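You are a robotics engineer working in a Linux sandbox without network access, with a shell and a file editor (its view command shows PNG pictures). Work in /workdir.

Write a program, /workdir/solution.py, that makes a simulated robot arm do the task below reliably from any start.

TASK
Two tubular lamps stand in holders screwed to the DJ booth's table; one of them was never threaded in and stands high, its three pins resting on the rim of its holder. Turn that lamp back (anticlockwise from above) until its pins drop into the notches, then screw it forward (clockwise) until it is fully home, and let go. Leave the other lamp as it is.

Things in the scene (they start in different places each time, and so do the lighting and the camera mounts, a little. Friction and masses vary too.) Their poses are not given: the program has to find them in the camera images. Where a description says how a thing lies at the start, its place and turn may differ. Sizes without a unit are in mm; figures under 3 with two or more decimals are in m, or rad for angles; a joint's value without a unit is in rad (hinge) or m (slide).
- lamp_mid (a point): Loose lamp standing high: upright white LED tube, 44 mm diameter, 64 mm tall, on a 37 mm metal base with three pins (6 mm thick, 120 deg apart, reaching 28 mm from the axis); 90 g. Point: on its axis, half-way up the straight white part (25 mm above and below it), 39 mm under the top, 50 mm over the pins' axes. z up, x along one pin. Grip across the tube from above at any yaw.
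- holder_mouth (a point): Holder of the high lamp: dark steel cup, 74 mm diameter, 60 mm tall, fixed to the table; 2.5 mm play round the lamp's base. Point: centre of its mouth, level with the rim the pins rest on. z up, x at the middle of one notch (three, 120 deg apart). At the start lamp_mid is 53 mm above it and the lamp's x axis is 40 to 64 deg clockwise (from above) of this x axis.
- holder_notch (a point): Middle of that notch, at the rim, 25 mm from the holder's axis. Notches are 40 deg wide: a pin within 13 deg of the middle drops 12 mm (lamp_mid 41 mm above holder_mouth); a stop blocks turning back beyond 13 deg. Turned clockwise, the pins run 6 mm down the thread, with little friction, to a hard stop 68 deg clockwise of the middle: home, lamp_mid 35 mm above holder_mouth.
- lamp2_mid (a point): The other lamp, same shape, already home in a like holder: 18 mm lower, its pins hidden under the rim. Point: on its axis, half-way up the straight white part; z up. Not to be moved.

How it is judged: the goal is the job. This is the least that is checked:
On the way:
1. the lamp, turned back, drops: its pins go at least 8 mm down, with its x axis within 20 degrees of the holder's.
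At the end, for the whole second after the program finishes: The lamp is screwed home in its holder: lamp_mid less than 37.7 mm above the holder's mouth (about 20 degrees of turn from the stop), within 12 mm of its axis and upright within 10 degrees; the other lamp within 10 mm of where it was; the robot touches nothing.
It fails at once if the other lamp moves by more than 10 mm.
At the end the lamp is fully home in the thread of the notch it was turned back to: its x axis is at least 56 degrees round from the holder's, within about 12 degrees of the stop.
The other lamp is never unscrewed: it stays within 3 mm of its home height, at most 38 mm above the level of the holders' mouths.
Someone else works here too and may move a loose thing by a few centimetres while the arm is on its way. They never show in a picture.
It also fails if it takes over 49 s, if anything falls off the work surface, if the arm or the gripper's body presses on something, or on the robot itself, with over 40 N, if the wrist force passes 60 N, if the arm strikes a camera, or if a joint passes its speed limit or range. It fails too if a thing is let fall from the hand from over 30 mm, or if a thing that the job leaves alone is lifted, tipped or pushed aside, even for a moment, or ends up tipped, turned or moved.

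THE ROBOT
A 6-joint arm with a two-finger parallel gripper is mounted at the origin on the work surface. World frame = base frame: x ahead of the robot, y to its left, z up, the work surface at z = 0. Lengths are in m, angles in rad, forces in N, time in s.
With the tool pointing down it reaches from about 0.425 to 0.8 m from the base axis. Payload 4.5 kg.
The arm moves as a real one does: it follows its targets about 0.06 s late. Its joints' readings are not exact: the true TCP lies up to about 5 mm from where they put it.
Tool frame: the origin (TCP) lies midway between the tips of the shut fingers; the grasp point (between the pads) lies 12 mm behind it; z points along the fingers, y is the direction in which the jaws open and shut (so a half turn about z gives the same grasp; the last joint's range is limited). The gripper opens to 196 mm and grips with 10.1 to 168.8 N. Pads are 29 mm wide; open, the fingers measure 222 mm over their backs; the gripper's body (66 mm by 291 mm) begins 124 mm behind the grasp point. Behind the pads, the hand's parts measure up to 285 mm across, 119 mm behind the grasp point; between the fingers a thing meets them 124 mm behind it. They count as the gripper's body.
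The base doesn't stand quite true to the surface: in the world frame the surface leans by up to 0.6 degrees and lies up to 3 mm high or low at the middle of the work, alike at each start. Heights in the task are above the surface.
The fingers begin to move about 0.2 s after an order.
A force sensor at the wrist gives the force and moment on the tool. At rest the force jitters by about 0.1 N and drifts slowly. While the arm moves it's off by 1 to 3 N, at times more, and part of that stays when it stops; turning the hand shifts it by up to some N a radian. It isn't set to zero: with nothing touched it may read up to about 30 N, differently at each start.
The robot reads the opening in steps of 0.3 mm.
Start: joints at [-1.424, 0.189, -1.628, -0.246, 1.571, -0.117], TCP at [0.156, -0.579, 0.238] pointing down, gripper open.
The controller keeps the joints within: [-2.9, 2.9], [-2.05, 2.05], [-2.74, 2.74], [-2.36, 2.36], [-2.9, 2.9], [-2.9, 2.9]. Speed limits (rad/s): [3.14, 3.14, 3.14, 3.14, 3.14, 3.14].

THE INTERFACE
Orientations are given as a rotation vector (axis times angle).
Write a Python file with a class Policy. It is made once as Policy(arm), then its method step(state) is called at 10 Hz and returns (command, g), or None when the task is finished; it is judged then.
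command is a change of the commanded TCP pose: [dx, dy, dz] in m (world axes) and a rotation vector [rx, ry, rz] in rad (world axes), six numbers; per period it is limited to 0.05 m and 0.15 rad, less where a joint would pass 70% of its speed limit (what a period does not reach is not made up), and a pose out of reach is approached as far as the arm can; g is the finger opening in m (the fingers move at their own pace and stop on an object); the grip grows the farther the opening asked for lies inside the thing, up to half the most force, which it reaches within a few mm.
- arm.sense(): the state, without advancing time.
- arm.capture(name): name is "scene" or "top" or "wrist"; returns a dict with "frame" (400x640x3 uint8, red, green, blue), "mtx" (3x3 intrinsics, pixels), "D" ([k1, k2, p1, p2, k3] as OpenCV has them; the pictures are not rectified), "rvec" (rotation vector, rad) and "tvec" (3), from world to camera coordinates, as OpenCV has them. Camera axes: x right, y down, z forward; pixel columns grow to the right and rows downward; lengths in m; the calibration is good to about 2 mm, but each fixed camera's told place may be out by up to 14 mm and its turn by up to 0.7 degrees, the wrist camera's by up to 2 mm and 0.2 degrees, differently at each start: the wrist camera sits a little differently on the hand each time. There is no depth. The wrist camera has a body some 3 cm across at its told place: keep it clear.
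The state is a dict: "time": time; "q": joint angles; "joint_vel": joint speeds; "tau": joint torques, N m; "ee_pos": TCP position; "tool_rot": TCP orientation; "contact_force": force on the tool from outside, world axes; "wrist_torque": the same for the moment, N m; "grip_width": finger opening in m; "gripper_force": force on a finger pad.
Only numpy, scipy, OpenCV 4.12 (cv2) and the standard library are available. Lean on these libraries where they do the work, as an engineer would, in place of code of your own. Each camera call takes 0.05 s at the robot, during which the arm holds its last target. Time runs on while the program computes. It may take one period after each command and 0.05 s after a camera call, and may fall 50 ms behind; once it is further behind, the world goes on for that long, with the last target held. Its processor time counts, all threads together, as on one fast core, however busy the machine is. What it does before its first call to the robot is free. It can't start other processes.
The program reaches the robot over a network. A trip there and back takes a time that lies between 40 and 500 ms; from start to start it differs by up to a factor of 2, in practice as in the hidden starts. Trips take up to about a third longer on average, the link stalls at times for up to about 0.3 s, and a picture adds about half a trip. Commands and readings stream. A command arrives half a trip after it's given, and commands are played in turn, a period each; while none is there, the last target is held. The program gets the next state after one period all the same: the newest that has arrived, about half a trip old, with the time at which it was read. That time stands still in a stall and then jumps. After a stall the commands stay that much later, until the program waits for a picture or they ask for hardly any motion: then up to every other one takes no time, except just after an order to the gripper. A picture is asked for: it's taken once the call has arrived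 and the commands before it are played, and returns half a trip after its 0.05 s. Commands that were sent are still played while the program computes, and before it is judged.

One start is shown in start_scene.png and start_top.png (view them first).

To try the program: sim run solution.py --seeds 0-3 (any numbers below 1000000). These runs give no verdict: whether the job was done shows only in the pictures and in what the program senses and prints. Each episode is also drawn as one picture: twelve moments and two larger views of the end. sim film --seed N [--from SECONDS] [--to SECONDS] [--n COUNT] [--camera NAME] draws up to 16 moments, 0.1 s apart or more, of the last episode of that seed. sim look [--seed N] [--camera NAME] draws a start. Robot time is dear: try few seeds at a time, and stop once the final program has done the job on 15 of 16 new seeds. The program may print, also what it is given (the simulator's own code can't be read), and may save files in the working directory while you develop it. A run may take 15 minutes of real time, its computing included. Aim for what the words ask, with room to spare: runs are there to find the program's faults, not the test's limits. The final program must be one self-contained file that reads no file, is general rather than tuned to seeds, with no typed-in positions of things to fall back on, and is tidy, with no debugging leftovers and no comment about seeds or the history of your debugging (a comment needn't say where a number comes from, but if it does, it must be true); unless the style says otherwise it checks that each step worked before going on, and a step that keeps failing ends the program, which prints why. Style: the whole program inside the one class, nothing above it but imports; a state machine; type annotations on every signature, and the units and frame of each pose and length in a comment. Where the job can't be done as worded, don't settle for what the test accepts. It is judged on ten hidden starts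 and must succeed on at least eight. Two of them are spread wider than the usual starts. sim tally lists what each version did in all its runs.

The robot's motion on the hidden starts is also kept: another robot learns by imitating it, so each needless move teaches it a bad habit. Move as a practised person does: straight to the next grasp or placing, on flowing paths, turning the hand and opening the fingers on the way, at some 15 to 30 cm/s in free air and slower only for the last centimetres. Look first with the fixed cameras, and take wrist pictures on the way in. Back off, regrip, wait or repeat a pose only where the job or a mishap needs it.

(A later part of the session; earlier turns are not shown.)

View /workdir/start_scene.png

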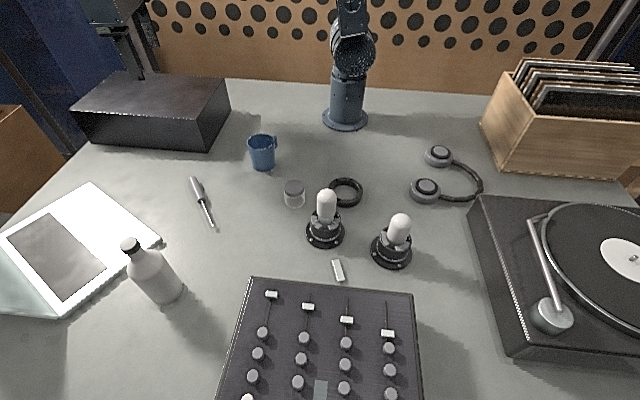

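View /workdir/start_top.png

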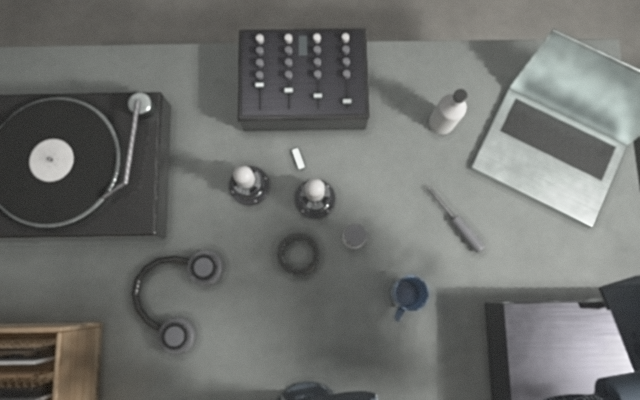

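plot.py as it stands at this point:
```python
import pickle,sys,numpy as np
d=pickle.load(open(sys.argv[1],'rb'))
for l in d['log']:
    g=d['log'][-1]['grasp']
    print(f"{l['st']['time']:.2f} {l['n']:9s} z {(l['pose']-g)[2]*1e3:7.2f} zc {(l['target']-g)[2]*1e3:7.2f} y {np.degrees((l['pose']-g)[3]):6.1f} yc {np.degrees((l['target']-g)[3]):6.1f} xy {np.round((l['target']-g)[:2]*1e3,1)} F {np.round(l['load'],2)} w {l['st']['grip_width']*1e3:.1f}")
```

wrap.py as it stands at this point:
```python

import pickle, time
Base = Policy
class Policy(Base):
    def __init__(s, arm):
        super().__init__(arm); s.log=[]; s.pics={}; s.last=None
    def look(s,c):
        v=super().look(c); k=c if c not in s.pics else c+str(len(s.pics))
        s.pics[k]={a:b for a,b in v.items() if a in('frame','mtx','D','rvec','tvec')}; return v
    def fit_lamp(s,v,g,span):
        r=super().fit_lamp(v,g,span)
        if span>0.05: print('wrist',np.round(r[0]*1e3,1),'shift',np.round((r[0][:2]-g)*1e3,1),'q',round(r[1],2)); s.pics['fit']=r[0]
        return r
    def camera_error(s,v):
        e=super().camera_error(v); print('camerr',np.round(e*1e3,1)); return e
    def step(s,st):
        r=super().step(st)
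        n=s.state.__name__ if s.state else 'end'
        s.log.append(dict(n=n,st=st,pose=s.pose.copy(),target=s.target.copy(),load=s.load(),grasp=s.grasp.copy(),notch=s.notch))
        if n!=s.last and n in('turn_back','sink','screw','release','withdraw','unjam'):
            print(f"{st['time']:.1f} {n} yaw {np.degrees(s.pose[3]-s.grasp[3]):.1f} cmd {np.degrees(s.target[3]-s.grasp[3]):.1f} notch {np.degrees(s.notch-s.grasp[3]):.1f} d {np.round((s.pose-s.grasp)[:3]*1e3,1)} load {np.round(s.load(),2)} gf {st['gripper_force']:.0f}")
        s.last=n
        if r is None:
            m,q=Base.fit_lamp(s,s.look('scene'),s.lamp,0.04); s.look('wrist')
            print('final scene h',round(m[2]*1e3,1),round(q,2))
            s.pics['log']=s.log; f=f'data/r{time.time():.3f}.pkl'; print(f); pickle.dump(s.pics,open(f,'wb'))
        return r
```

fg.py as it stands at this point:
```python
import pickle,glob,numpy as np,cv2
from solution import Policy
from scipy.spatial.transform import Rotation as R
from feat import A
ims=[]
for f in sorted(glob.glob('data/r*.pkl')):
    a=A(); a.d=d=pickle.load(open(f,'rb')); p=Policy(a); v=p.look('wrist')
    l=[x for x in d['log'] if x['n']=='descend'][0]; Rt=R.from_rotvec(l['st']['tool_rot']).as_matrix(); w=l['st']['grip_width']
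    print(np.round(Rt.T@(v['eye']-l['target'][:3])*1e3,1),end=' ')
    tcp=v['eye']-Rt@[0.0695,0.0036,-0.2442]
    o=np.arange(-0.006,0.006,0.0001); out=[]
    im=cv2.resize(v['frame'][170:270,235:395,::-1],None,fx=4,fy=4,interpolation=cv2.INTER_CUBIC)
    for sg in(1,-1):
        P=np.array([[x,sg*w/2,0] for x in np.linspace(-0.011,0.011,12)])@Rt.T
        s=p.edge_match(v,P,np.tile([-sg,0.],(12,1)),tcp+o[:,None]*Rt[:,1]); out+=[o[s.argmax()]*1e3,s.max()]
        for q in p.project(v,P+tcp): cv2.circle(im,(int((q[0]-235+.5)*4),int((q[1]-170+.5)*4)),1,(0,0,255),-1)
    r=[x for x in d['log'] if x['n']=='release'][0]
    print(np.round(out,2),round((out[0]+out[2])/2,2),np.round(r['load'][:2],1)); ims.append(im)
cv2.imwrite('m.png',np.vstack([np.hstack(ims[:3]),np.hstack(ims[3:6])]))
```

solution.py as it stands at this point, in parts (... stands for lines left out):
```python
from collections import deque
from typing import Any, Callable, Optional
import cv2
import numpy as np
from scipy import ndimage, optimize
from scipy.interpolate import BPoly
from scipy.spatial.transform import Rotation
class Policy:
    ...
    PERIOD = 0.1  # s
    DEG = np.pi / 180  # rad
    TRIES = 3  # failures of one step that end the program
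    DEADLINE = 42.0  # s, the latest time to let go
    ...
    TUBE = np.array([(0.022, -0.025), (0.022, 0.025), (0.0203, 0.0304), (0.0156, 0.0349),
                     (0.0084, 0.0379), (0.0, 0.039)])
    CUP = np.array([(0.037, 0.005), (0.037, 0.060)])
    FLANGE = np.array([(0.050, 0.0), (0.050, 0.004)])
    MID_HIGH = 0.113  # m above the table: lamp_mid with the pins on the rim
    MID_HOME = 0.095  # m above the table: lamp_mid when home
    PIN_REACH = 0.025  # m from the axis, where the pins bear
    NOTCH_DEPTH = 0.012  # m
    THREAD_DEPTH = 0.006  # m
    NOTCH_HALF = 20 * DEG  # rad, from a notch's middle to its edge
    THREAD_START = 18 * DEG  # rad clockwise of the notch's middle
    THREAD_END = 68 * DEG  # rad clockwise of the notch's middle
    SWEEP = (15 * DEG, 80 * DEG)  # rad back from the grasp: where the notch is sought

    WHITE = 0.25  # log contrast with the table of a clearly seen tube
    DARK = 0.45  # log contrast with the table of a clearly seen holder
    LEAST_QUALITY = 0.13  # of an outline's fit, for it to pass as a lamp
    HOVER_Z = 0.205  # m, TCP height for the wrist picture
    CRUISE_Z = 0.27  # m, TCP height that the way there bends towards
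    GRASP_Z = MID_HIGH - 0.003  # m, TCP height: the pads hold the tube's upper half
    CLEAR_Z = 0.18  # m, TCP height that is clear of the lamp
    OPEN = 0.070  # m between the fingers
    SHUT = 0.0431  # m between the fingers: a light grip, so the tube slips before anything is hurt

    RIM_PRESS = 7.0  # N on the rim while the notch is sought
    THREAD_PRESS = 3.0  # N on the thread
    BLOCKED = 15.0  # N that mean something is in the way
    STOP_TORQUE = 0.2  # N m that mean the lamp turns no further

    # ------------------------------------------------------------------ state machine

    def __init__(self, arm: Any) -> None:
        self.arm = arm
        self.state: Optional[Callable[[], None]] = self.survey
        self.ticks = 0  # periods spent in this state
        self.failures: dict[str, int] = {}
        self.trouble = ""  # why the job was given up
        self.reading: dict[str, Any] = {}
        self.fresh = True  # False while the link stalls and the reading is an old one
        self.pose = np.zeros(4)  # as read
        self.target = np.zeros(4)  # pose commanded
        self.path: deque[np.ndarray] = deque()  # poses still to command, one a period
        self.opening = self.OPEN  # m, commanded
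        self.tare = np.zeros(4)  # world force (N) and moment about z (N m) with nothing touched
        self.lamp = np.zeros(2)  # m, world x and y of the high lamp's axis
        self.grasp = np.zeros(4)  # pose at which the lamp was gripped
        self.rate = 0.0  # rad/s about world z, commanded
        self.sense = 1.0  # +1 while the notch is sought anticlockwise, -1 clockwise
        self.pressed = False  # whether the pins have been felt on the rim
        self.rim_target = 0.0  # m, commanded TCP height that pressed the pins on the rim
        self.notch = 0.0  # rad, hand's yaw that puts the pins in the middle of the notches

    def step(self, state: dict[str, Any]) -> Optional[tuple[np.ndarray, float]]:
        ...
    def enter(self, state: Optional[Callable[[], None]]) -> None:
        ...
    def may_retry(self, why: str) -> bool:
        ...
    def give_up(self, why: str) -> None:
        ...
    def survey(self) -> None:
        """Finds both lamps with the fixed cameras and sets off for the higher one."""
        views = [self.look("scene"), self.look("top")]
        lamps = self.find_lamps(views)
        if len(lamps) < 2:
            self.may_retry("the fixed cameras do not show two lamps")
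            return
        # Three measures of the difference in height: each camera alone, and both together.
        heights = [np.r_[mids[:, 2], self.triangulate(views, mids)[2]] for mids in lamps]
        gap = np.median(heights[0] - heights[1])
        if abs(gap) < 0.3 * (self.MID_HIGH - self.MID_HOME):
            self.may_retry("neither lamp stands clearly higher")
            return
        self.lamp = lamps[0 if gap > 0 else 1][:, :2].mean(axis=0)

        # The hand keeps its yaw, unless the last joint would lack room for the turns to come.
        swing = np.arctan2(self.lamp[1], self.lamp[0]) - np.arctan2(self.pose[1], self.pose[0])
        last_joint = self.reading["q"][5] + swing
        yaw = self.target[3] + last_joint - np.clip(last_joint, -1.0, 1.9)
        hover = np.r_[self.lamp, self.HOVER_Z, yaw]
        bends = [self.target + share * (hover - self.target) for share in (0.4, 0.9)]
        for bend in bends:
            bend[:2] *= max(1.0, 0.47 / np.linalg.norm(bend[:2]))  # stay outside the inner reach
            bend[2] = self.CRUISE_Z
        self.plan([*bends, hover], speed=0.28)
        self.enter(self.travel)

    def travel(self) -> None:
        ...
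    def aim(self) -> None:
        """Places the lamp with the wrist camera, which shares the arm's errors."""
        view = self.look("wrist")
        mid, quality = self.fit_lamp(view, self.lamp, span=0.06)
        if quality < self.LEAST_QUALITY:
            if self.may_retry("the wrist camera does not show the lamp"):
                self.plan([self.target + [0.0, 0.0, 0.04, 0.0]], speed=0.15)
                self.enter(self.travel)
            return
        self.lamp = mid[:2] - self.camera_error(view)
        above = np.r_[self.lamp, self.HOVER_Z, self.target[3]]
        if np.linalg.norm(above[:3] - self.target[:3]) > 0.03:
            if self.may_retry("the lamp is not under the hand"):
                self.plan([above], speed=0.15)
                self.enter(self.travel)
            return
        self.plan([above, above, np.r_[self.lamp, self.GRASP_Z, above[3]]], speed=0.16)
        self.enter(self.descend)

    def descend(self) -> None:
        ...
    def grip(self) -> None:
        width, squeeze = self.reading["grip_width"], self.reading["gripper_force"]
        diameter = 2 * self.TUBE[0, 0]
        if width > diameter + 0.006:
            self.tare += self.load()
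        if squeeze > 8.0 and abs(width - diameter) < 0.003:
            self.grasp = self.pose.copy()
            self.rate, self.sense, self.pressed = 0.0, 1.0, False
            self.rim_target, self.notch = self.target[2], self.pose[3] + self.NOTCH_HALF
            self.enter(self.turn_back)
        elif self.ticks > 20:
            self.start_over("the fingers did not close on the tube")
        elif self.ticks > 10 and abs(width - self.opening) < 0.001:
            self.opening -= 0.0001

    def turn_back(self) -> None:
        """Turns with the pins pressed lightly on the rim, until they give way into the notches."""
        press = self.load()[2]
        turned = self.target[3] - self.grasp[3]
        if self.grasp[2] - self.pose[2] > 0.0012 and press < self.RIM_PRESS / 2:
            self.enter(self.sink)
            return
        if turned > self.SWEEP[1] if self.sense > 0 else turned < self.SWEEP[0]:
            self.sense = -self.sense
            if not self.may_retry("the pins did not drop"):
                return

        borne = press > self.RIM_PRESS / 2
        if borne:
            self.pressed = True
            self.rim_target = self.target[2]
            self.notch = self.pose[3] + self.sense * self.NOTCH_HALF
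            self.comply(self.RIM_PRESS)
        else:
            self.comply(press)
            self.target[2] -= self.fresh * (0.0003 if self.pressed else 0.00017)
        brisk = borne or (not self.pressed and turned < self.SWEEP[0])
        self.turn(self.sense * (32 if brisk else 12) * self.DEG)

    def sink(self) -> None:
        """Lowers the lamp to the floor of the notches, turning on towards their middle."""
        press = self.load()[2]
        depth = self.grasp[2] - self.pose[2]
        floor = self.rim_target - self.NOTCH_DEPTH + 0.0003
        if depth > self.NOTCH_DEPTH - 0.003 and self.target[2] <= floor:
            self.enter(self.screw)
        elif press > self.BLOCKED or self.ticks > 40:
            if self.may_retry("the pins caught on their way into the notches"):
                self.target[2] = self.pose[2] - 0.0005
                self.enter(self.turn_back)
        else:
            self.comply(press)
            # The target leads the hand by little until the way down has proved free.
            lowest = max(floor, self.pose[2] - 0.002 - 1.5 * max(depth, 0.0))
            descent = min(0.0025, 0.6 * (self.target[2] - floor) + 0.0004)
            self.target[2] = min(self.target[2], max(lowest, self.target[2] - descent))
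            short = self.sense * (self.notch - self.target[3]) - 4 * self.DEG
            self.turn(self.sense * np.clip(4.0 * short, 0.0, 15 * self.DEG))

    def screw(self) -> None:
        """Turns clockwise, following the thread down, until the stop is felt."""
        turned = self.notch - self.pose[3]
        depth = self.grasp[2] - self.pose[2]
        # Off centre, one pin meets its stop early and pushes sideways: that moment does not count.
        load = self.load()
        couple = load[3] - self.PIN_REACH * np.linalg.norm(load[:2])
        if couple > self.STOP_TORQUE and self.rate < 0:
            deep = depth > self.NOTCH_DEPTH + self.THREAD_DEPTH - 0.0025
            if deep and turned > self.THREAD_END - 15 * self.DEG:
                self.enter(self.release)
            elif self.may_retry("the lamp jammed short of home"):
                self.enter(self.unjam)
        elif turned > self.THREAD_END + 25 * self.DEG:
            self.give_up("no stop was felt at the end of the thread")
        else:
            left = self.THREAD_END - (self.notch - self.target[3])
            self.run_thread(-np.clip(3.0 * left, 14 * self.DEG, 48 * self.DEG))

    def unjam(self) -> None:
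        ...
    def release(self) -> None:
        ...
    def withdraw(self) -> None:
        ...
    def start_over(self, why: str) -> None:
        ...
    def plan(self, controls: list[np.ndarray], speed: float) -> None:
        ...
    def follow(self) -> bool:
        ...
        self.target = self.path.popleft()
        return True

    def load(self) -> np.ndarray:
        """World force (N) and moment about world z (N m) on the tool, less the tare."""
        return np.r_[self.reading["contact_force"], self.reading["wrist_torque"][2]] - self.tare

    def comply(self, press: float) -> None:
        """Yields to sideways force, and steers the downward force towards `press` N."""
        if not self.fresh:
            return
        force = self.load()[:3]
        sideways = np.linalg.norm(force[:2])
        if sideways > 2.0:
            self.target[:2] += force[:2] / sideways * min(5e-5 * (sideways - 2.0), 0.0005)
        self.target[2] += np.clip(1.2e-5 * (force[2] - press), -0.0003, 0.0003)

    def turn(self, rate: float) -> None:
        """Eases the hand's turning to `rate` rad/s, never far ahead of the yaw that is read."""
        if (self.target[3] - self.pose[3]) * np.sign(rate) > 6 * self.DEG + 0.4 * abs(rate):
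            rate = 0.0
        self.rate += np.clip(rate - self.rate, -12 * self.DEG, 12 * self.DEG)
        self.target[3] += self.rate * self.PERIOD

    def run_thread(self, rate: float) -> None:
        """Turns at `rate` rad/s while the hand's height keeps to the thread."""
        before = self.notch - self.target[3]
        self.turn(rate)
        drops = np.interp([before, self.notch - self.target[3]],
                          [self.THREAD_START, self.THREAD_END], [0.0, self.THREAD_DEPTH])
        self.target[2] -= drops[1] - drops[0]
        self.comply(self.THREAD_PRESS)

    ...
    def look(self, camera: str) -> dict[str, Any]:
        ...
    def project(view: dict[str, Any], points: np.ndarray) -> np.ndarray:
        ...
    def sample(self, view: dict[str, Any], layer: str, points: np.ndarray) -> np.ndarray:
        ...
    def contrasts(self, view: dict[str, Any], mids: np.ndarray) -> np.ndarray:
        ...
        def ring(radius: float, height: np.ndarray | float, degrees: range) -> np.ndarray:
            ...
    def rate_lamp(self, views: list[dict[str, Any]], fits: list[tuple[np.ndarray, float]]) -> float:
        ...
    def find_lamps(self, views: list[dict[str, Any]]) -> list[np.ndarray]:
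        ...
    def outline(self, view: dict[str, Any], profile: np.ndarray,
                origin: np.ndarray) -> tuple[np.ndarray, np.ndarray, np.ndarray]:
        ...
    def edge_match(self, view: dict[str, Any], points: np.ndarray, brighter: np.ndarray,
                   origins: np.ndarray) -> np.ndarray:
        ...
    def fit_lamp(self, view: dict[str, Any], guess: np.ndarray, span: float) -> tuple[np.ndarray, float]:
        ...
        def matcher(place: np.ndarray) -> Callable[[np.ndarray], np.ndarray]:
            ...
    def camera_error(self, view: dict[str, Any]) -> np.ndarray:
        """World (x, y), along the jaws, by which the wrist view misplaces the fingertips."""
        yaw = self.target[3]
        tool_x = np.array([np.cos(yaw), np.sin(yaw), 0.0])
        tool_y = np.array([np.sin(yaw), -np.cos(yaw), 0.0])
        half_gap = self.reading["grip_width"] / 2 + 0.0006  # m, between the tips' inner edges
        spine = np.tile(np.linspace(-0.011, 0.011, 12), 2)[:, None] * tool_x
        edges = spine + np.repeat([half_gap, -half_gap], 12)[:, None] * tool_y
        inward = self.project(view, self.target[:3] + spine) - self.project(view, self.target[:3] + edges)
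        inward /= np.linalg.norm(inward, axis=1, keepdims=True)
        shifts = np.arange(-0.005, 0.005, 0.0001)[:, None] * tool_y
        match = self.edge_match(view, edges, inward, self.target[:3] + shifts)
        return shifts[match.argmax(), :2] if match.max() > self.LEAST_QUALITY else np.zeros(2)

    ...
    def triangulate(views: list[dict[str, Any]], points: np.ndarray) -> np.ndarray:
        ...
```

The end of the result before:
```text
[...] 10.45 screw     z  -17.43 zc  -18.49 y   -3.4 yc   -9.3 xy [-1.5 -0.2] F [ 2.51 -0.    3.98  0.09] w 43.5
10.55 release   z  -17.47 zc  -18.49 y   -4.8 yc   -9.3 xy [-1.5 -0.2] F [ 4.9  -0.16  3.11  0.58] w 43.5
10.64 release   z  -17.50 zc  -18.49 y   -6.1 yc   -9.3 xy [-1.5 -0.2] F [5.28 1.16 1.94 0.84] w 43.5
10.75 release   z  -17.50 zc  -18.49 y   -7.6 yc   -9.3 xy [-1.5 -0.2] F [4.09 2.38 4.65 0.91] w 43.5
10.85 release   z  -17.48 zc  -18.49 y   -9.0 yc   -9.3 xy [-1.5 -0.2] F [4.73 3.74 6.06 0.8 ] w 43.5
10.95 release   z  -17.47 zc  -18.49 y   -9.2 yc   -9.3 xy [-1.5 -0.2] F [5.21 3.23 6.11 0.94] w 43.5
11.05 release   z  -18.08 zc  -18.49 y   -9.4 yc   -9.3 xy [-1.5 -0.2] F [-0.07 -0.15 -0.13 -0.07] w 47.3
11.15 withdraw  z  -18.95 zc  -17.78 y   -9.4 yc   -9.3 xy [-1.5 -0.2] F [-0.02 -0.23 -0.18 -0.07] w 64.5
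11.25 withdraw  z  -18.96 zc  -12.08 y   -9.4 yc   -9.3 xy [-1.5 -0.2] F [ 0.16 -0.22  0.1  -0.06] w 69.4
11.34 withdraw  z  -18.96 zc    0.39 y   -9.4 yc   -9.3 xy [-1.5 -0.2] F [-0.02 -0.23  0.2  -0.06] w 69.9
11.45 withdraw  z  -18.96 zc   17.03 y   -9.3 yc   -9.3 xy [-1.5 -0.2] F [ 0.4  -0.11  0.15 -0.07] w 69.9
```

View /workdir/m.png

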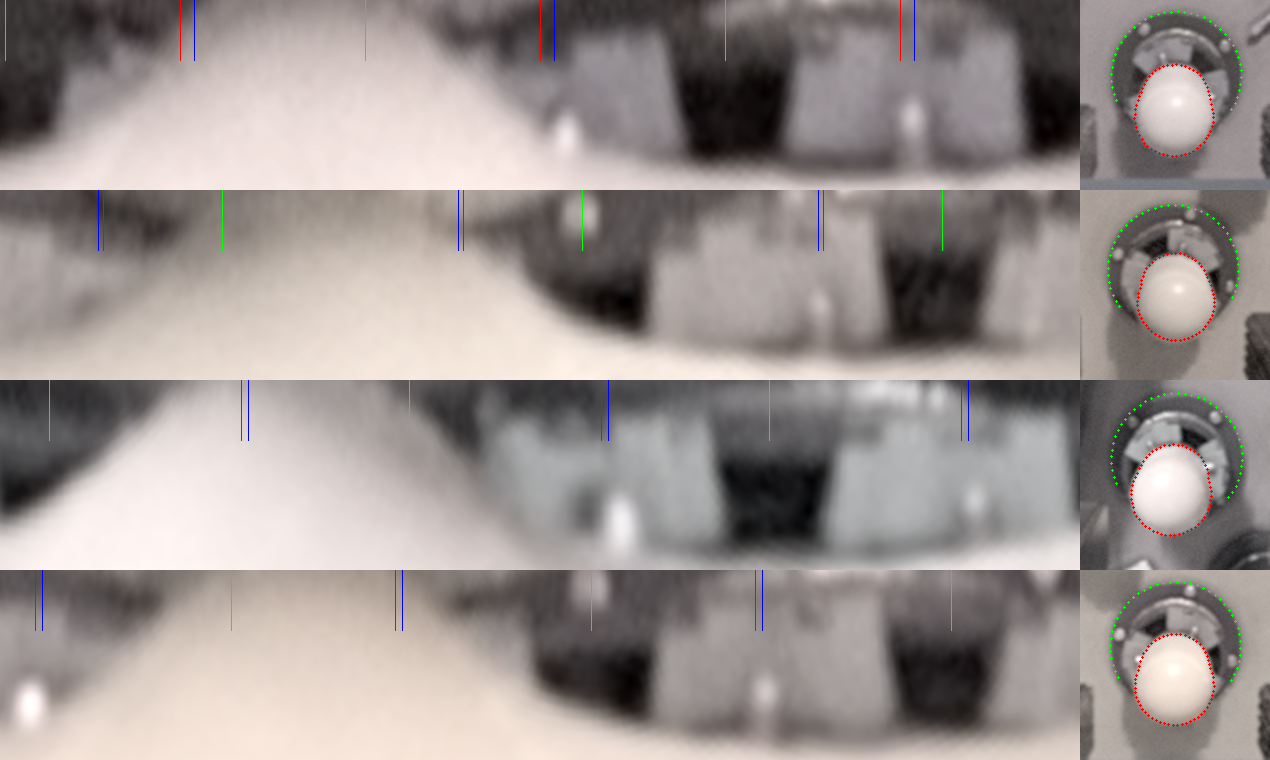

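```bash
cd /workdir; python3 - <<'E'
s=open('solution.py').read()
s=s.replace("""        yaw = self.target[3]
        tool_x = np.array([np.cos(yaw), np.sin(yaw), 0.0])
        tool_y = np.array([np.sin(yaw), -np.cos(yaw), 0.0])
        half_gap = self.reading["grip_width"] / 2""","""        hand = self.arm.sense()
        tcp = np.asarray(hand["ee_pos"])
        tool_x, tool_y, _ = Rotation.from_rotvec(hand["tool_rot"]).as_matrix().T
        half_gap = hand["grip_width"] / 2""")
s=s.replace("self.project(view, self.target[:3] + spine) - self.project(view, self.target[:3] + edges)","self.project(view, tcp + spine) - self.project(view, tcp + edges)")
s=s.replace("edges, inward, self.target[:3] + shifts)","edges, inward, tcp + shifts)")
s=s.replace("""            lowest = max(floor, self.pose[2] - 0.002 - 1.5 * max(depth, 0.0))
            descent = min(0.0025, 0.6 * (self.target[2] - floor) + 0.0004)
""","""            lowest = max(floor, self.pose[2] - 0.003 - 2.0 * max(depth, 0.0))
            descent = min(0.0008 + 0.0004 * self.ticks, 0.0025, 0.6 * (self.target[2] - floor) + 0.0005)
""")
a=s.index("        if couple > self.STOP_TORQUE and"); b=s.index("        elif turned > self.THREAD_END + 25")
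s=s[:a]+'''        near_home = (depth > self.NOTCH_DEPTH + self.THREAD_DEPTH - 0.0025
                     and turned > self.THREAD_END - 12 * self.DEG)
        if near_home and couple > self.STOP_TORQUE:
            self.enter(self.release)
        elif couple > self.JAM_TORQUE:
            if self.may_retry("the lamp jammed short of home"):
                self.enter(self.unjam)
'''+s[b:]
s=s.replace("""    STOP_TORQUE = 0.2  # N m that mean the lamp turns no further
""","""    STOP_TORQUE = 0.2  # N m that mean the stop, where it is expected
    JAM_TORQUE = 0.45  # N m that mean a jam, anywhere else
""")
s=s.replace("THREAD_START = 18","THREAD_START = 20").replace("[self.THREAD_START, self.THREAD_END], [0.0","[self.THREAD_START, self.THREAD_END + 4 * self.DEG], [0.0") if False else s
s=s.replace("THREAD_START = 18","THREAD_START = 20")
open('solution.py','w').write(s)
s=open('wrap.py').read()
s=s.replace("print('camerr',np.round(e*1e3,1))","h=s.arm.sense(); print('camerr',np.round(e*1e3,1),np.round(Rotation.from_rotvec(h['tool_rot']).inv().apply(v['eye']-h['ee_pos'])*1e3,1))")
open('wrap.py','w').write(s)
E
cat solution.py wrap.py > dev.py; sim run dev.py --seeds 22,23,24,25 | grep -v drawn
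```

```text
seed 22: ran (13.13 s, 0.38 s of it while the program computed)
  peaks (forces smoothed over 0.04 s; joint_speed as a share of its limit): {'wrist_N': 11.41, 'joint_speed': 0.27}
  printed:
    wrist [615.8   9.4 109.3] shift [6.9 1.1] q 0.24
    camerr [0. 0.] [  69.5    3.9 -244.1]
    5.5 turn_back yaw 0.0 cmd 1.2 notch 20.0 d [0. 0. 0.] load [ 0.45 -0.03  0.77 -0.  ] gf 16
    7.2 sink yaw 45.5 cmd 51.7 notch 55.9 d [-0.3  0.  -1.4] load [ 0.3  -0.44 -1.24  0.04] gf 21
    8.1 screw yaw 51.9 cmd 50.7 notch 55.9 d [ -0.3   0.  -10.2] load [ 0.13 -0.11 -0.88  0.07] gf 21
    10.2 release yaw -13.1 cmd -15.9 notch 55.9 d [  0.9   0.2 -17.2] load [8.4  1.61 0.97 0.5 ] gf 21
    10.6 withdraw yaw -15.9 cmd -15.9 notch 55.9 d [ -0.    0.3 -18.3] load [-0.51 -0.59 -0.65  0.  ] gf 0
    The lamp is home.
    final scene h 97.2 0.2
    data/r1799223071.937.pkl
seed 23: ran (13.81 s, 0.33 s of it while the program computed)
  peaks (forces smoothed over 0.04 s; joint_speed as a share of its limit): {'wrist_N': 11.64, 'joint_speed': 0.27}
  printed:
    wrist [514.8 104.5 106.1] shift [-3.7  5.6] q 0.28
    camerr [-3.  -0.8] [  69.6    3.9 -244.2]
    5.3 turn_back yaw 0.0 cmd 1.2 notch 20.0 d [0. 0. 0.] load [-0.37  0.1   1.01  0.  ] gf 14
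    7.3 sink yaw 51.7 cmd 57.5 notch 65.2 d [-0.  -0.3 -1.2] load [-0.58  0.04 -0.22  0.12] gf 21
    8.2 screw yaw 60.7 cmd 60.0 notch 65.2 d [-0.2 -0.1 -9.6] load [-0.37  0.32 -0.71  0.14] gf 21
    10.4 release yaw -4.8 cmd -9.3 notch 65.2 d [ -0.4   0.1 -17.5] load [3.53 0.16 3.83 0.58] gf 21
    11.1 withdraw yaw -9.4 cmd -9.3 notch 65.2 d [ -2.3  -0.1 -19.3] load [ 0.1  -0.14 -0.22 -0.06] gf 0
    The lamp is home.
    final scene h 96.4 0.36
    data/r1799223072.483.pkl
seed 24: ran (11.57 s, 0.3 s of it while the program computed)
  peaks (forces smoothed over 0.04 s; joint_speed as a share of its limit): {'wrist_N': 20.96, 'joint_speed': 0.27}
  printed:
    wrist [446.9 -89.7 104.3] shift [  2.6 -10.4] q 0.32
    camerr [-0.8 -0.2] [  69.6    3.7 -244.4]
    4.6 turn_back yaw 0.0 cmd 1.2 notch 20.0 d [0. 0. 0.] load [-0.09  0.1   0.46  0.01] gf 14
    5.8 sink yaw 29.9 cmd 33.5 notch 44.7 d [-0.1 -0.  -1.5] load [ 0.19  0.63 -0.98  0.03] gf 21
    6.5 screw yaw 39.7 cmd 39.3 notch 44.7 d [  0.1  -0.1 -12.2] load [-2.31  0.16  8.64  0.02] gf 21
    8.7 release yaw -26.6 cmd -28.2 notch 44.7 d [ -0.6  -0.2 -17.7] load [-5.43  0.34  9.08  0.75] gf 21
    9.1 withdraw yaw -28.3 cmd -28.2 notch 44.7 d [ -1.8   0.5 -18.2] load [ 0.34  0.42 -0.06 -0.03] gf 0
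    The lamp is home.
    final scene h 94.7 0.44
    data/r1799223069.987.pkl
seed 25: ran (12.66 s, 0.32 s of it while the program computed)
  peaks (forces smoothed over 0.04 s; joint_speed as a share of its limit): {'wrist_N': 11.57, 'joint_speed': 0.27}
  printed:
    wrist [500.5  36.1 106.2] shift [4.5 4.9] q 0.28
    camerr [-0.9 -0.2] [  69.6    3.8 -244.4]
    5.3 turn_back yaw 0.0 cmd 1.2 notch 20.0 d [0. 0. 0.] load [-0.25  0.03  0.68  0.  ] gf 21
    7.0 sink yaw 46.8 cmd 49.9 notch 58.3 d [-0.4 -0.  -1.6] load [-0.39  0.36 -0.69 -0.01] gf 21
    7.7 screw yaw 53.9 cmd 53.0 notch 58.3 d [ -0.2  -0.1 -12. ] load [-0.3  -0.07  1.28 -0.05] gf 21
    9.8 release yaw -11.6 cmd -13.4 notch 58.3 d [ -0.2   0.  -17.6] load [-4.86 -1.    6.86  0.54] gf 22
    10.2 withdraw yaw -13.3 cmd -13.4 notch 58.3 d [ -0.4  -0.  -17.9] load [ 0.11 -0.03 -0.18  0.01] gf 0
    The lamp is home.
    final scene h 96.6 0.38
    data/r1799223071.707.pkl
4 run
```

```bash
cd /workdir; python3 plot.py data/r1799223069.987.pkl | tail -n +46 | head -42; sed -i "s/glob.glob('data\/r\*.pkl')):/glob.glob('data\/r*.pkl'))[-6:]:/" fg.py; python3 fg.py
```

View /workdir/m.png

```text
5.12 turn_back z   -0.07 zc   -1.50 y   10.1 yc   16.4 xy [-0.2  0.2] F [ 0.45  0.19  3.02 -0.02] w 43.5
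5.22 turn_back z   -0.08 zc   -1.67 y   13.0 yc   18.4 xy [-0.2  0.2] F [ 0.37  0.18  3.21 -0.01] w 43.5
5.32 turn_back z   -0.10 zc   -1.70 y   16.1 yc   21.6 xy [-0.2  0.2] F [ 0.6   0.1   4.46 -0.01] w 43.5
5.42 turn_back z   -0.12 zc   -1.73 y   18.6 yc   24.8 xy [-0.2  0.2] F [ 0.2   0.18  4.6  -0.03] w 43.5
5.53 turn_back z   -0.16 zc   -2.03 y   21.7 yc   26.8 xy [-0.2  0.2] F [ 0.75  0.17  3.49 -0.02] w 43.5
5.62 turn_back z   -0.33 zc   -2.07 y   24.7 yc   30.0 xy [-0.2  0.2] F [0.76 0.16 3.71 0.01] w 43.5
5.72 turn_back z   -0.89 zc   -2.37 y   27.0 yc   32.0 xy [-0.2  0.2] F [-0.56 -0.07  2.65  0.02] w 43.5
5.83 sink      z   -1.47 zc   -3.17 y   29.9 yc   33.5 xy [-0.2  0.2] F [ 0.19  0.63 -0.98  0.03] w 43.5
5.92 sink      z   -1.89 zc   -4.37 y   31.8 yc   35.0 xy [-0.2  0.2] F [ 0.04  0.4  -0.39  0.03] w 43.5
6.03 sink      z   -2.73 zc   -5.97 y   33.5 yc   36.5 xy [-0.2  0.2] F [ 0.32 -0.19 -0.72  0.02] w 43.5
6.12 sink      z   -3.99 zc   -7.97 y   35.0 yc   38.0 xy [-0.2  0.2] F [ 0.17 -0.77 -0.6   0.03] w 43.5
6.22 sink      z   -5.64 zc  -10.37 y   36.6 yc   39.1 xy [-0.2  0.2] F [-0.28 -0.53 -0.57  0.02] w 43.5
6.33 sink      z   -7.68 zc  -12.87 y   38.0 yc   39.7 xy [-0.2  0.2] F [-0.28 -0.04 -0.85  0.02] w 43.5
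6.42 sink      z  -10.08 zc  -13.73 y   39.1 yc   40.1 xy [-0.2  0.2] F [ 0.06 -0.55 -0.54  0.03] w 43.5
6.53 screw     z  -12.15 zc  -13.66 y   39.7 yc   39.3 xy [-0.2  0.2] F [-2.31  0.16  8.64  0.02] w 43.5
6.62 screw     z  -12.17 zc  -13.58 y   40.0 yc   37.3 xy [-0.2  0.2] F [-1.85  0.64  9.3   0.04] w 43.5
6.72 screw     z  -12.16 zc  -13.53 y   39.3 yc   34.1 xy [-0.2  0.2] F [-0.7   0.77  7.88  0.07] w 43.5
6.83 screw     z  -12.15 zc  -13.48 y   37.2 yc   29.7 xy [-0.2  0.2] F [-0.53  0.23  7.05  0.08] w 43.5
6.92 screw     z  -12.16 zc  -13.42 y   34.0 yc   24.9 xy [-0.2  0.2] F [0.18 0.4  7.96 0.07] w 43.5
7.03 screw     z  -12.16 zc  -13.94 y   29.7 yc   20.1 xy [-0.2  0.2] F [-0.32  1.4   7.83  0.07] w 43.5
7.12 screw     z  -12.17 zc  -14.49 y   24.9 yc   15.3 xy [-0.2  0.2] F [0.22 0.34 6.65 0.06] w 43.5
7.22 screw     z  -12.34 zc  -15.05 y   20.1 yc   10.5 xy [-0.2  0.2] F [ 0.54 -1.02  6.65  0.04] w 43.5
7.33 screw     z  -12.77 zc  -15.61 y   15.3 yc    5.7 xy [-0.2  0.2] F [-0.02  0.87  6.19  0.01] w 43.5
7.42 screw     z  -13.09 zc  -16.11 y   10.6 yc    0.9 xy [-0.2  0.2] F [-1.25 -0.5  11.13  0.06] w 43.5
7.53 screw     z  -13.51 zc  -16.62 y    5.7 yc   -3.9 xy [-0.2  0.2] F [ 0.07  0.07 10.52  0.02] w 43.5
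7.62 screw     z  -14.02 zc  -17.14 y    1.3 yc   -8.7 xy [-0.2  0.2] F [-5.000e-01  2.600e-01  1.034e+01  1.000e-02] w 43.5
7.72 screw     z  -14.69 zc  -17.62 y   -3.9 yc  -13.1 xy [-0.2  0.2] F [-0.09  0.93  7.82 -0.01] w 43.5
7.83 screw     z  -15.35 zc  -17.96 y   -8.6 yc  -16.2 xy [-0.2  0.2] F [-0.57  0.16  8.02 -0.01] w 43.5
7.92 screw     z  -15.84 zc  -18.16 y  -12.9 yc  -18.4 xy [-0.2  0.2] F [-0.05 -0.09  8.45 -0.03] w 43.5
8.03 screw     z  -16.21 zc  -18.28 y  -16.1 yc  -19.8 xy [-0.2  0.2] F [ 0.2   0.56  8.72 -0.04] w 43.5
8.12 screw     z  -16.46 zc  -18.39 y  -18.2 yc  -21.2 xy [-0.2  0.2] F [-0.68  0.71  8.15 -0.01] w 43.5
8.22 screw     z  -16.68 zc  -18.48 y  -19.7 yc  -22.6 xy [-0.2  0.2] F [-2.86  1.23 10.07  0.04] w 43.5
8.32 screw     z  -16.91 zc  -18.44 y  -21.1 yc  -24.0 xy [-0.4  0.3] F [-5.36  2.36 12.62  0.1 ] w 43.5
8.42 screw     z  -17.17 zc  -18.32 y  -22.4 yc  -25.4 xy [-0.7  0.4] F [-6.85  3.09 13.17  0.11] w 43.5
8.53 screw     z  -17.46 zc  -18.16 y  -23.9 yc  -26.8 xy [-1.1  0.6] F [-9.81  4.55 16.46  0.17] w 43.5
8.62 screw     z  -17.69 zc  -18.00 y  -25.3 yc  -28.2 xy [-1.5  0.7] F [-10.18   4.07  16.27   0.39] w 43.5
8.72 release   z  -17.73 zc  -18.00 y  -26.6 yc  -28.2 xy [-1.5  0.7] F [-5.43  0.34  9.08  0.75] w 43.5
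8.82 release   z  -17.67 zc  -18.00 y  -27.9 yc  -28.2 xy [-1.5  0.7] F [-1.42 -1.34  4.9   0.83] w 43.5
8.93 release   z  -17.65 zc  -18.00 y  -28.0 yc  -28.2 xy [-1.5  0.7] F [-0.46 -1.24  4.1   0.95] w 43.5
9.02 release   z  -17.91 zc  -18.00 y  -28.3 yc  -28.2 xy [-1.5  0.7] F [ 0.44  0.01 -0.22 -0.04] w 48.4
9.12 withdraw  z  -18.17 zc  -17.29 y  -28.3 yc  -28.2 xy [-1.5  0.7] F [ 0.34  0.42 -0.06 -0.03] w 66.1
9.22 withdraw  z  -17.97 zc  -11.62 y  -28.3 yc  -28.2 xy [-1.5  0.7] F [ 0.62  0.14 -0.11 -0.03] w 69.6
[  69.4    5.1 -244.8] [3.2  0.13 2.6  0.13] 2.9 [-10.3   0. ]
[  70.3    4.5 -244.8] [3.3  0.41 1.8  0.31] 2.55 [ 4.9 -0.2]
[  68.9    3.8 -245.3] [1.   0.46 0.2  0.37] 0.6 [-5.4  0.3]
[  70.     4.6 -245.2] [ 1.3   0.39 -4.3   0.09] -1.5 [-4.9 -1. ]
[  69.3    5.1 -244.8] [3.2  0.13 2.6  0.13] 2.9 [8.4 1.6]
[  70.3    4.5 -244.8] [3.3  0.41 1.8  0.31] 2.55 [3.5 0.2]
```

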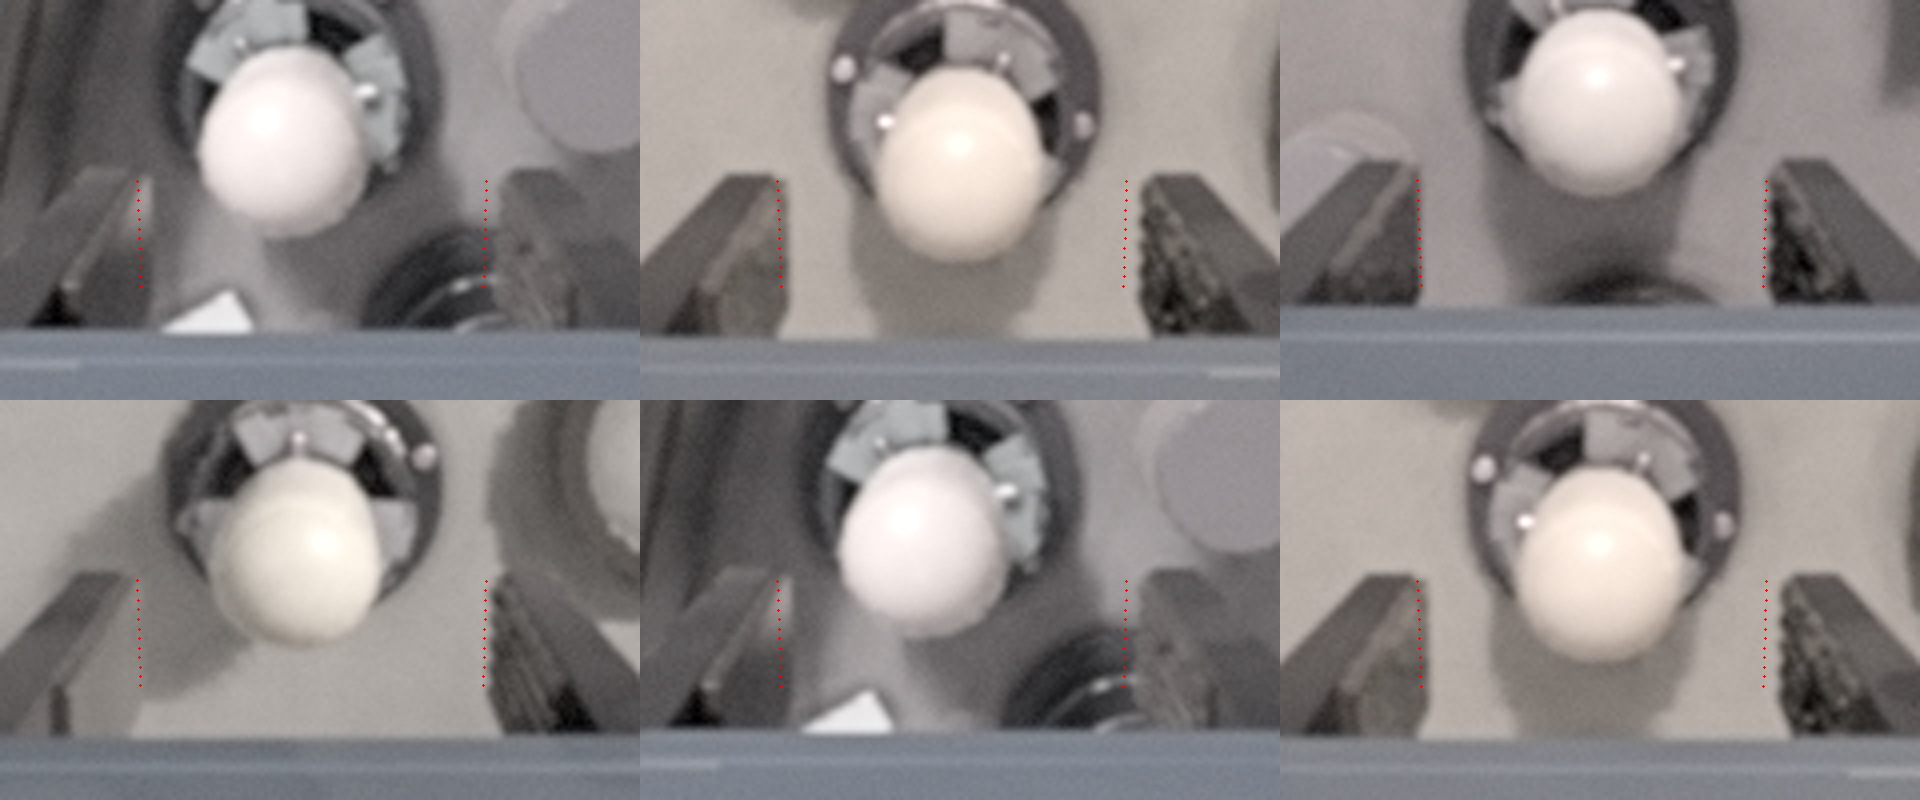

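```bash
cd /workdir; python3 - <<'E'
s=open('solution.py').read()
def rep(a,b):
    global s
    assert s.count(a)==1,a
    s=s.replace(a,b)
rep("""        self.rim_target = 0.0  # m, commanded TCP height that pressed the pins on the rim
""","""        self.rim_z = 0.0  # m, TCP height with the pins on the rim
        self.give = 0.0  # m by which the target lies below the hand while it presses on the rim
""")
rep("self.rim_target, self.notch = self.target[2], self.pose[3] + self.NOTCH_HALF","self.rim_z, self.notch = self.pose[2], self.pose[3] + self.NOTCH_HALF")
rep("if self.grasp[2] - self.pose[2] > 0.0012 and press < self.RIM_PRESS / 2:","if self.rim_z - self.pose[2] > 0.0012 and press < self.RIM_PRESS:")
rep("            self.rim_target = self.target[2]\n","            self.give = self.pose[2] - self.target[2]\n")
rep("0.0003 if self.pressed else 0.00017","0.0003 if self.pressed else 0.00022")
rep("""        floor = self.rim_target - self.NOTCH_DEPTH + 0.0003
        if depth > self.NOTCH_DEPTH - 0.003 and self.target[2] <= floor:
""","""        floor = self.grasp[2] - self.NOTCH_DEPTH - 0.8 * self.give
        if depth > self.NOTCH_DEPTH - 0.003 and (self.target[2] <= floor or press > self.RIM_PRESS):
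""")
rep("""                self.target[2] = self.pose[2] - 0.0005
""","""                self.rim_z, self.target[2] = self.pose[2], self.pose[2] - self.give
""")
rep("np.linalg.norm(above[:3] - self.target[:3]) > 0.03","np.linalg.norm(self.lamp - self.target[:2]) > 0.03")
rep("if match.max() > self.LEAST_QUALITY else","if match.max() > 0.1 else")
rep("""        if near_home and couple > self.STOP_TORQUE:
""","""        if near_home and couple > self.STOP_TORQUE:
            print(f"Stop felt {turned / self.DEG:.0f} deg from the notch, {1000 * depth:.1f} mm down.")
""")
rep("""        if turned > self.SWEEP[1] if self.sense > 0 else turned < self.SWEEP[0]:
""","""        swept = turned > self.SWEEP[1] if self.sense > 0 else turned < self.SWEEP[0]
        if swept:
""")
rep("""            self.comply(press)
            self.target[2] -= self.fresh * (0.0003 if self.pressed else 0.00022)
""","""            self.target[2] -= self.fresh * (0.0003 if self.pressed else 0.00022)
        self.centre()
""")
rep("""            self.comply(self.RIM_PRESS)
""","""            self.bear_down(self.RIM_PRESS)
""")
rep("""            self.comply(press)
            # The target""","""            self.centre()
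            # The target""")
rep("""        self.comply(self.THREAD_PRESS)
""","""        self.bear_down(self.THREAD_PRESS)
        self.centre()
""")
a=s.index("    def comply"); b=s.index("    def turn(self")
s=s[:a]+'''    def centre(self) -> None:
        """Yields to sideways force, so that the holder centres the hand."""
        force = self.load()[:2]
        size = np.linalg.norm(force)
        if self.fresh and size > 2.0:
            self.target[:2] += force / size * min(5e-5 * (size - 2.0), 0.0005)

    def bear_down(self, press: float) -> None:
        """Steers the downward force towards `press` N."""
        if self.fresh:
            self.target[2] += np.clip(1.2e-5 * (self.load()[2] - press), -0.0003, 0.0003)

'''+s[b:]
open('solution.py','w').write(s)
E
cat > inj.py <<'E'

Logged = Policy
class Policy(Logged):
    did=()
    def survey(s):
        super().survey()
        for i,p in enumerate(s.path): p[0]+=0.04*(i+1)/len(s.path)
        s.lamp=s.lamp+[0.04,0]
    def turn_back(s):
        if 'a' not in s.did and s.ticks==7: s.did+=('a',); s.enter(s.sink); return
        super().turn_back()
    def screw(s):
        if 'b' not in s.did and s.ticks==9: s.did+=('b',); s.may_retry('injected jam'); s.enter(s.unjam); return
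        super().screw()
E
cat solution.py wrap.py inj.py > dev2.py; cat solution.py wrap.py > dev.py; sim run dev2.py --seeds 25 | grep -v drawn;  sim run dev.py --seeds 24,44 | grep -v drawn
```

```text
seed 25: ran (15.2 s, 0.42 s of it while the program computed)
  peaks (forces smoothed over 0.04 s; joint_speed as a share of its limit): {'wrist_N': 24.06, 'joint_speed': 0.27}
  printed:
    wrist [500.6  36.1 104. ] shift [-35.4   4.9] q 0.26
    camerr [-2.  -0.5] [  69.3    4.5 -244.2]
    3.8 s: the lamp is not under the hand
    wrist [500.5  36.1 106.4] shift [-2.2 -0.6] q 0.28
    camerr [-0.3 -0.1] [  69.6    3.3 -244.2]
    6.1 turn_back yaw 0.0 cmd 1.2 notch 20.0 d [0. 0. 0.] load [-0.51  0.56  1.39 -0.01] gf 21
    6.8 sink yaw 15.9 cmd 21.6 notch 32.7 d [ 1.  -0.1 -0.1] load [ 0.04 -0.07  4.84 -0.04] gf 21
    7.1 s: the pins caught on their way into the notches
    7.1 turn_back yaw 22.9 cmd 27.3 notch 42.9 d [ 2.2 -0.6 -0.3] load [-7.22 -0.84 21.17 -0.12] gf 22
    8.0 sink yaw 48.2 cmd 51.2 notch 59.6 d [-0.7 -0.6 -1.5] load [ 0.54  0.44 -1.3  -0.03] gf 21
    8.7 screw yaw 55.2 cmd 54.3 notch 59.6 d [ -0.6  -0.2 -11.5] load [ 0.11  0.08 -1.62 -0.05] gf 21
    9.6 s: injected jam
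    9.6 unjam yaw 25.6 cmd 16.4 notch 59.6 d [  0.8  -0.2 -12.9] load [-0.11  0.26  7.24 -0.03] gf 21
    10.8 screw yaw 20.7 cmd 19.6 notch 59.6 d [  0.1  -0.1 -13.6] load [ 0.48  0.77  8.53 -0.08] gf 21
    Stop felt 72 deg from the notch, 17.1 mm down.
    12.3 release yaw -12.2 cmd -13.9 notch 59.6 d [ -0.3   0.  -17.1] load [ 6.33  1.18 -0.2   0.68] gf 21
    12.7 withdraw yaw -14.0 cmd -13.9 notch 59.6 d [ -0.8   0.1 -17.9] load [ 0.23  0.33 -0.2   0.01] gf 0
    The lamp is home.
    final scene h 95.7 0.38
    data/r1799223151.665.pkl
1 run
seed 24: ran (11.07 s, 0.3 s of it while the program computed)
  peaks (forces smoothed over 0.04 s; joint_speed as a share of its limit): {'wrist_N': 20.48, 'joint_speed': 0.27}
  printed:
    wrist [446.9 -89.7 104.3] shift [  2.6 -10.4] q 0.32
    camerr [-0.8 -0.2] [  69.6    3.7 -244.4]
    4.6 turn_back yaw 0.0 cmd 1.2 notch 20.0 d [0. 0. 0.] load [-0.09  0.1   0.46  0.01] gf 14
    5.7 sink yaw 28.0 cmd 30.7 notch 39.7 d [ 0.1 -0.1 -1.2] load [-0.77 -0.16  1.41  0.05] gf 21
    6.4 screw yaw 35.2 cmd 34.4 notch 39.7 d [ -0.2  -0.1 -12.1] load [-2.06 -0.5   5.35  0.01] gf 21
    Stop felt 66 deg from the notch, 17.8 mm down.
    8.2 release yaw -26.2 cmd -27.8 notch 39.7 d [ -0.4  -0.2 -17.8] load [-10.45   2.34  17.76   0.81] gf 22
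    8.6 withdraw yaw -27.7 cmd -27.8 notch 39.7 d [ -1.    0.1 -18.3] load [ 0.09  0.26 -0.12 -0.03] gf 0
    The lamp is home.
    final scene h 94.6 0.44
    data/r1799223171.338.pkl
seed 44: ran (12.27 s, 0.28 s of it while the program computed)
  peaks (forces smoothed over 0.04 s; joint_speed as a share of its limit): {'wrist_N': 6.43, 'joint_speed': 0.27}
  printed:
    wrist [485.4  86.9 105.2] shift [-13.9   5.3] q 0.29
    camerr [-1.4 -0.4] [  69.6    3.9 -244.5]
    5.5 turn_back yaw 0.0 cmd 1.2 notch 20.0 d [0. 0. 0.] load [-0.4  -0.01  1.1   0.01] gf 14
    6.8 sink yaw 31.2 cmd 33.9 notch 41.6 d [ 0.  -0.1 -1.9] load [-0.9  -0.55  0.1  -0.01] gf 21
    7.5 screw yaw 37.3 cmd 36.4 notch 41.6 d [  0.1  -0.1 -12.1] load [-1.79 -1.21  5.67 -0.05] gf 21
    Stop felt 67 deg from the notch, 17.5 mm down.
    9.4 release yaw -25.8 cmd -27.3 notch 41.6 d [  0.8   0.  -17.5] load [ 0.73 -0.47  5.58  0.69] gf 21
    9.8 withdraw yaw -27.3 cmd -27.3 notch 41.6 d [ -0.6  -0.  -18.9] load [-0.34  0.15 -0.2   0.08] gf 0
    The lamp is home.
    final scene h 96.6 0.33
    data/r1799223174.135.pkl
2 run
```

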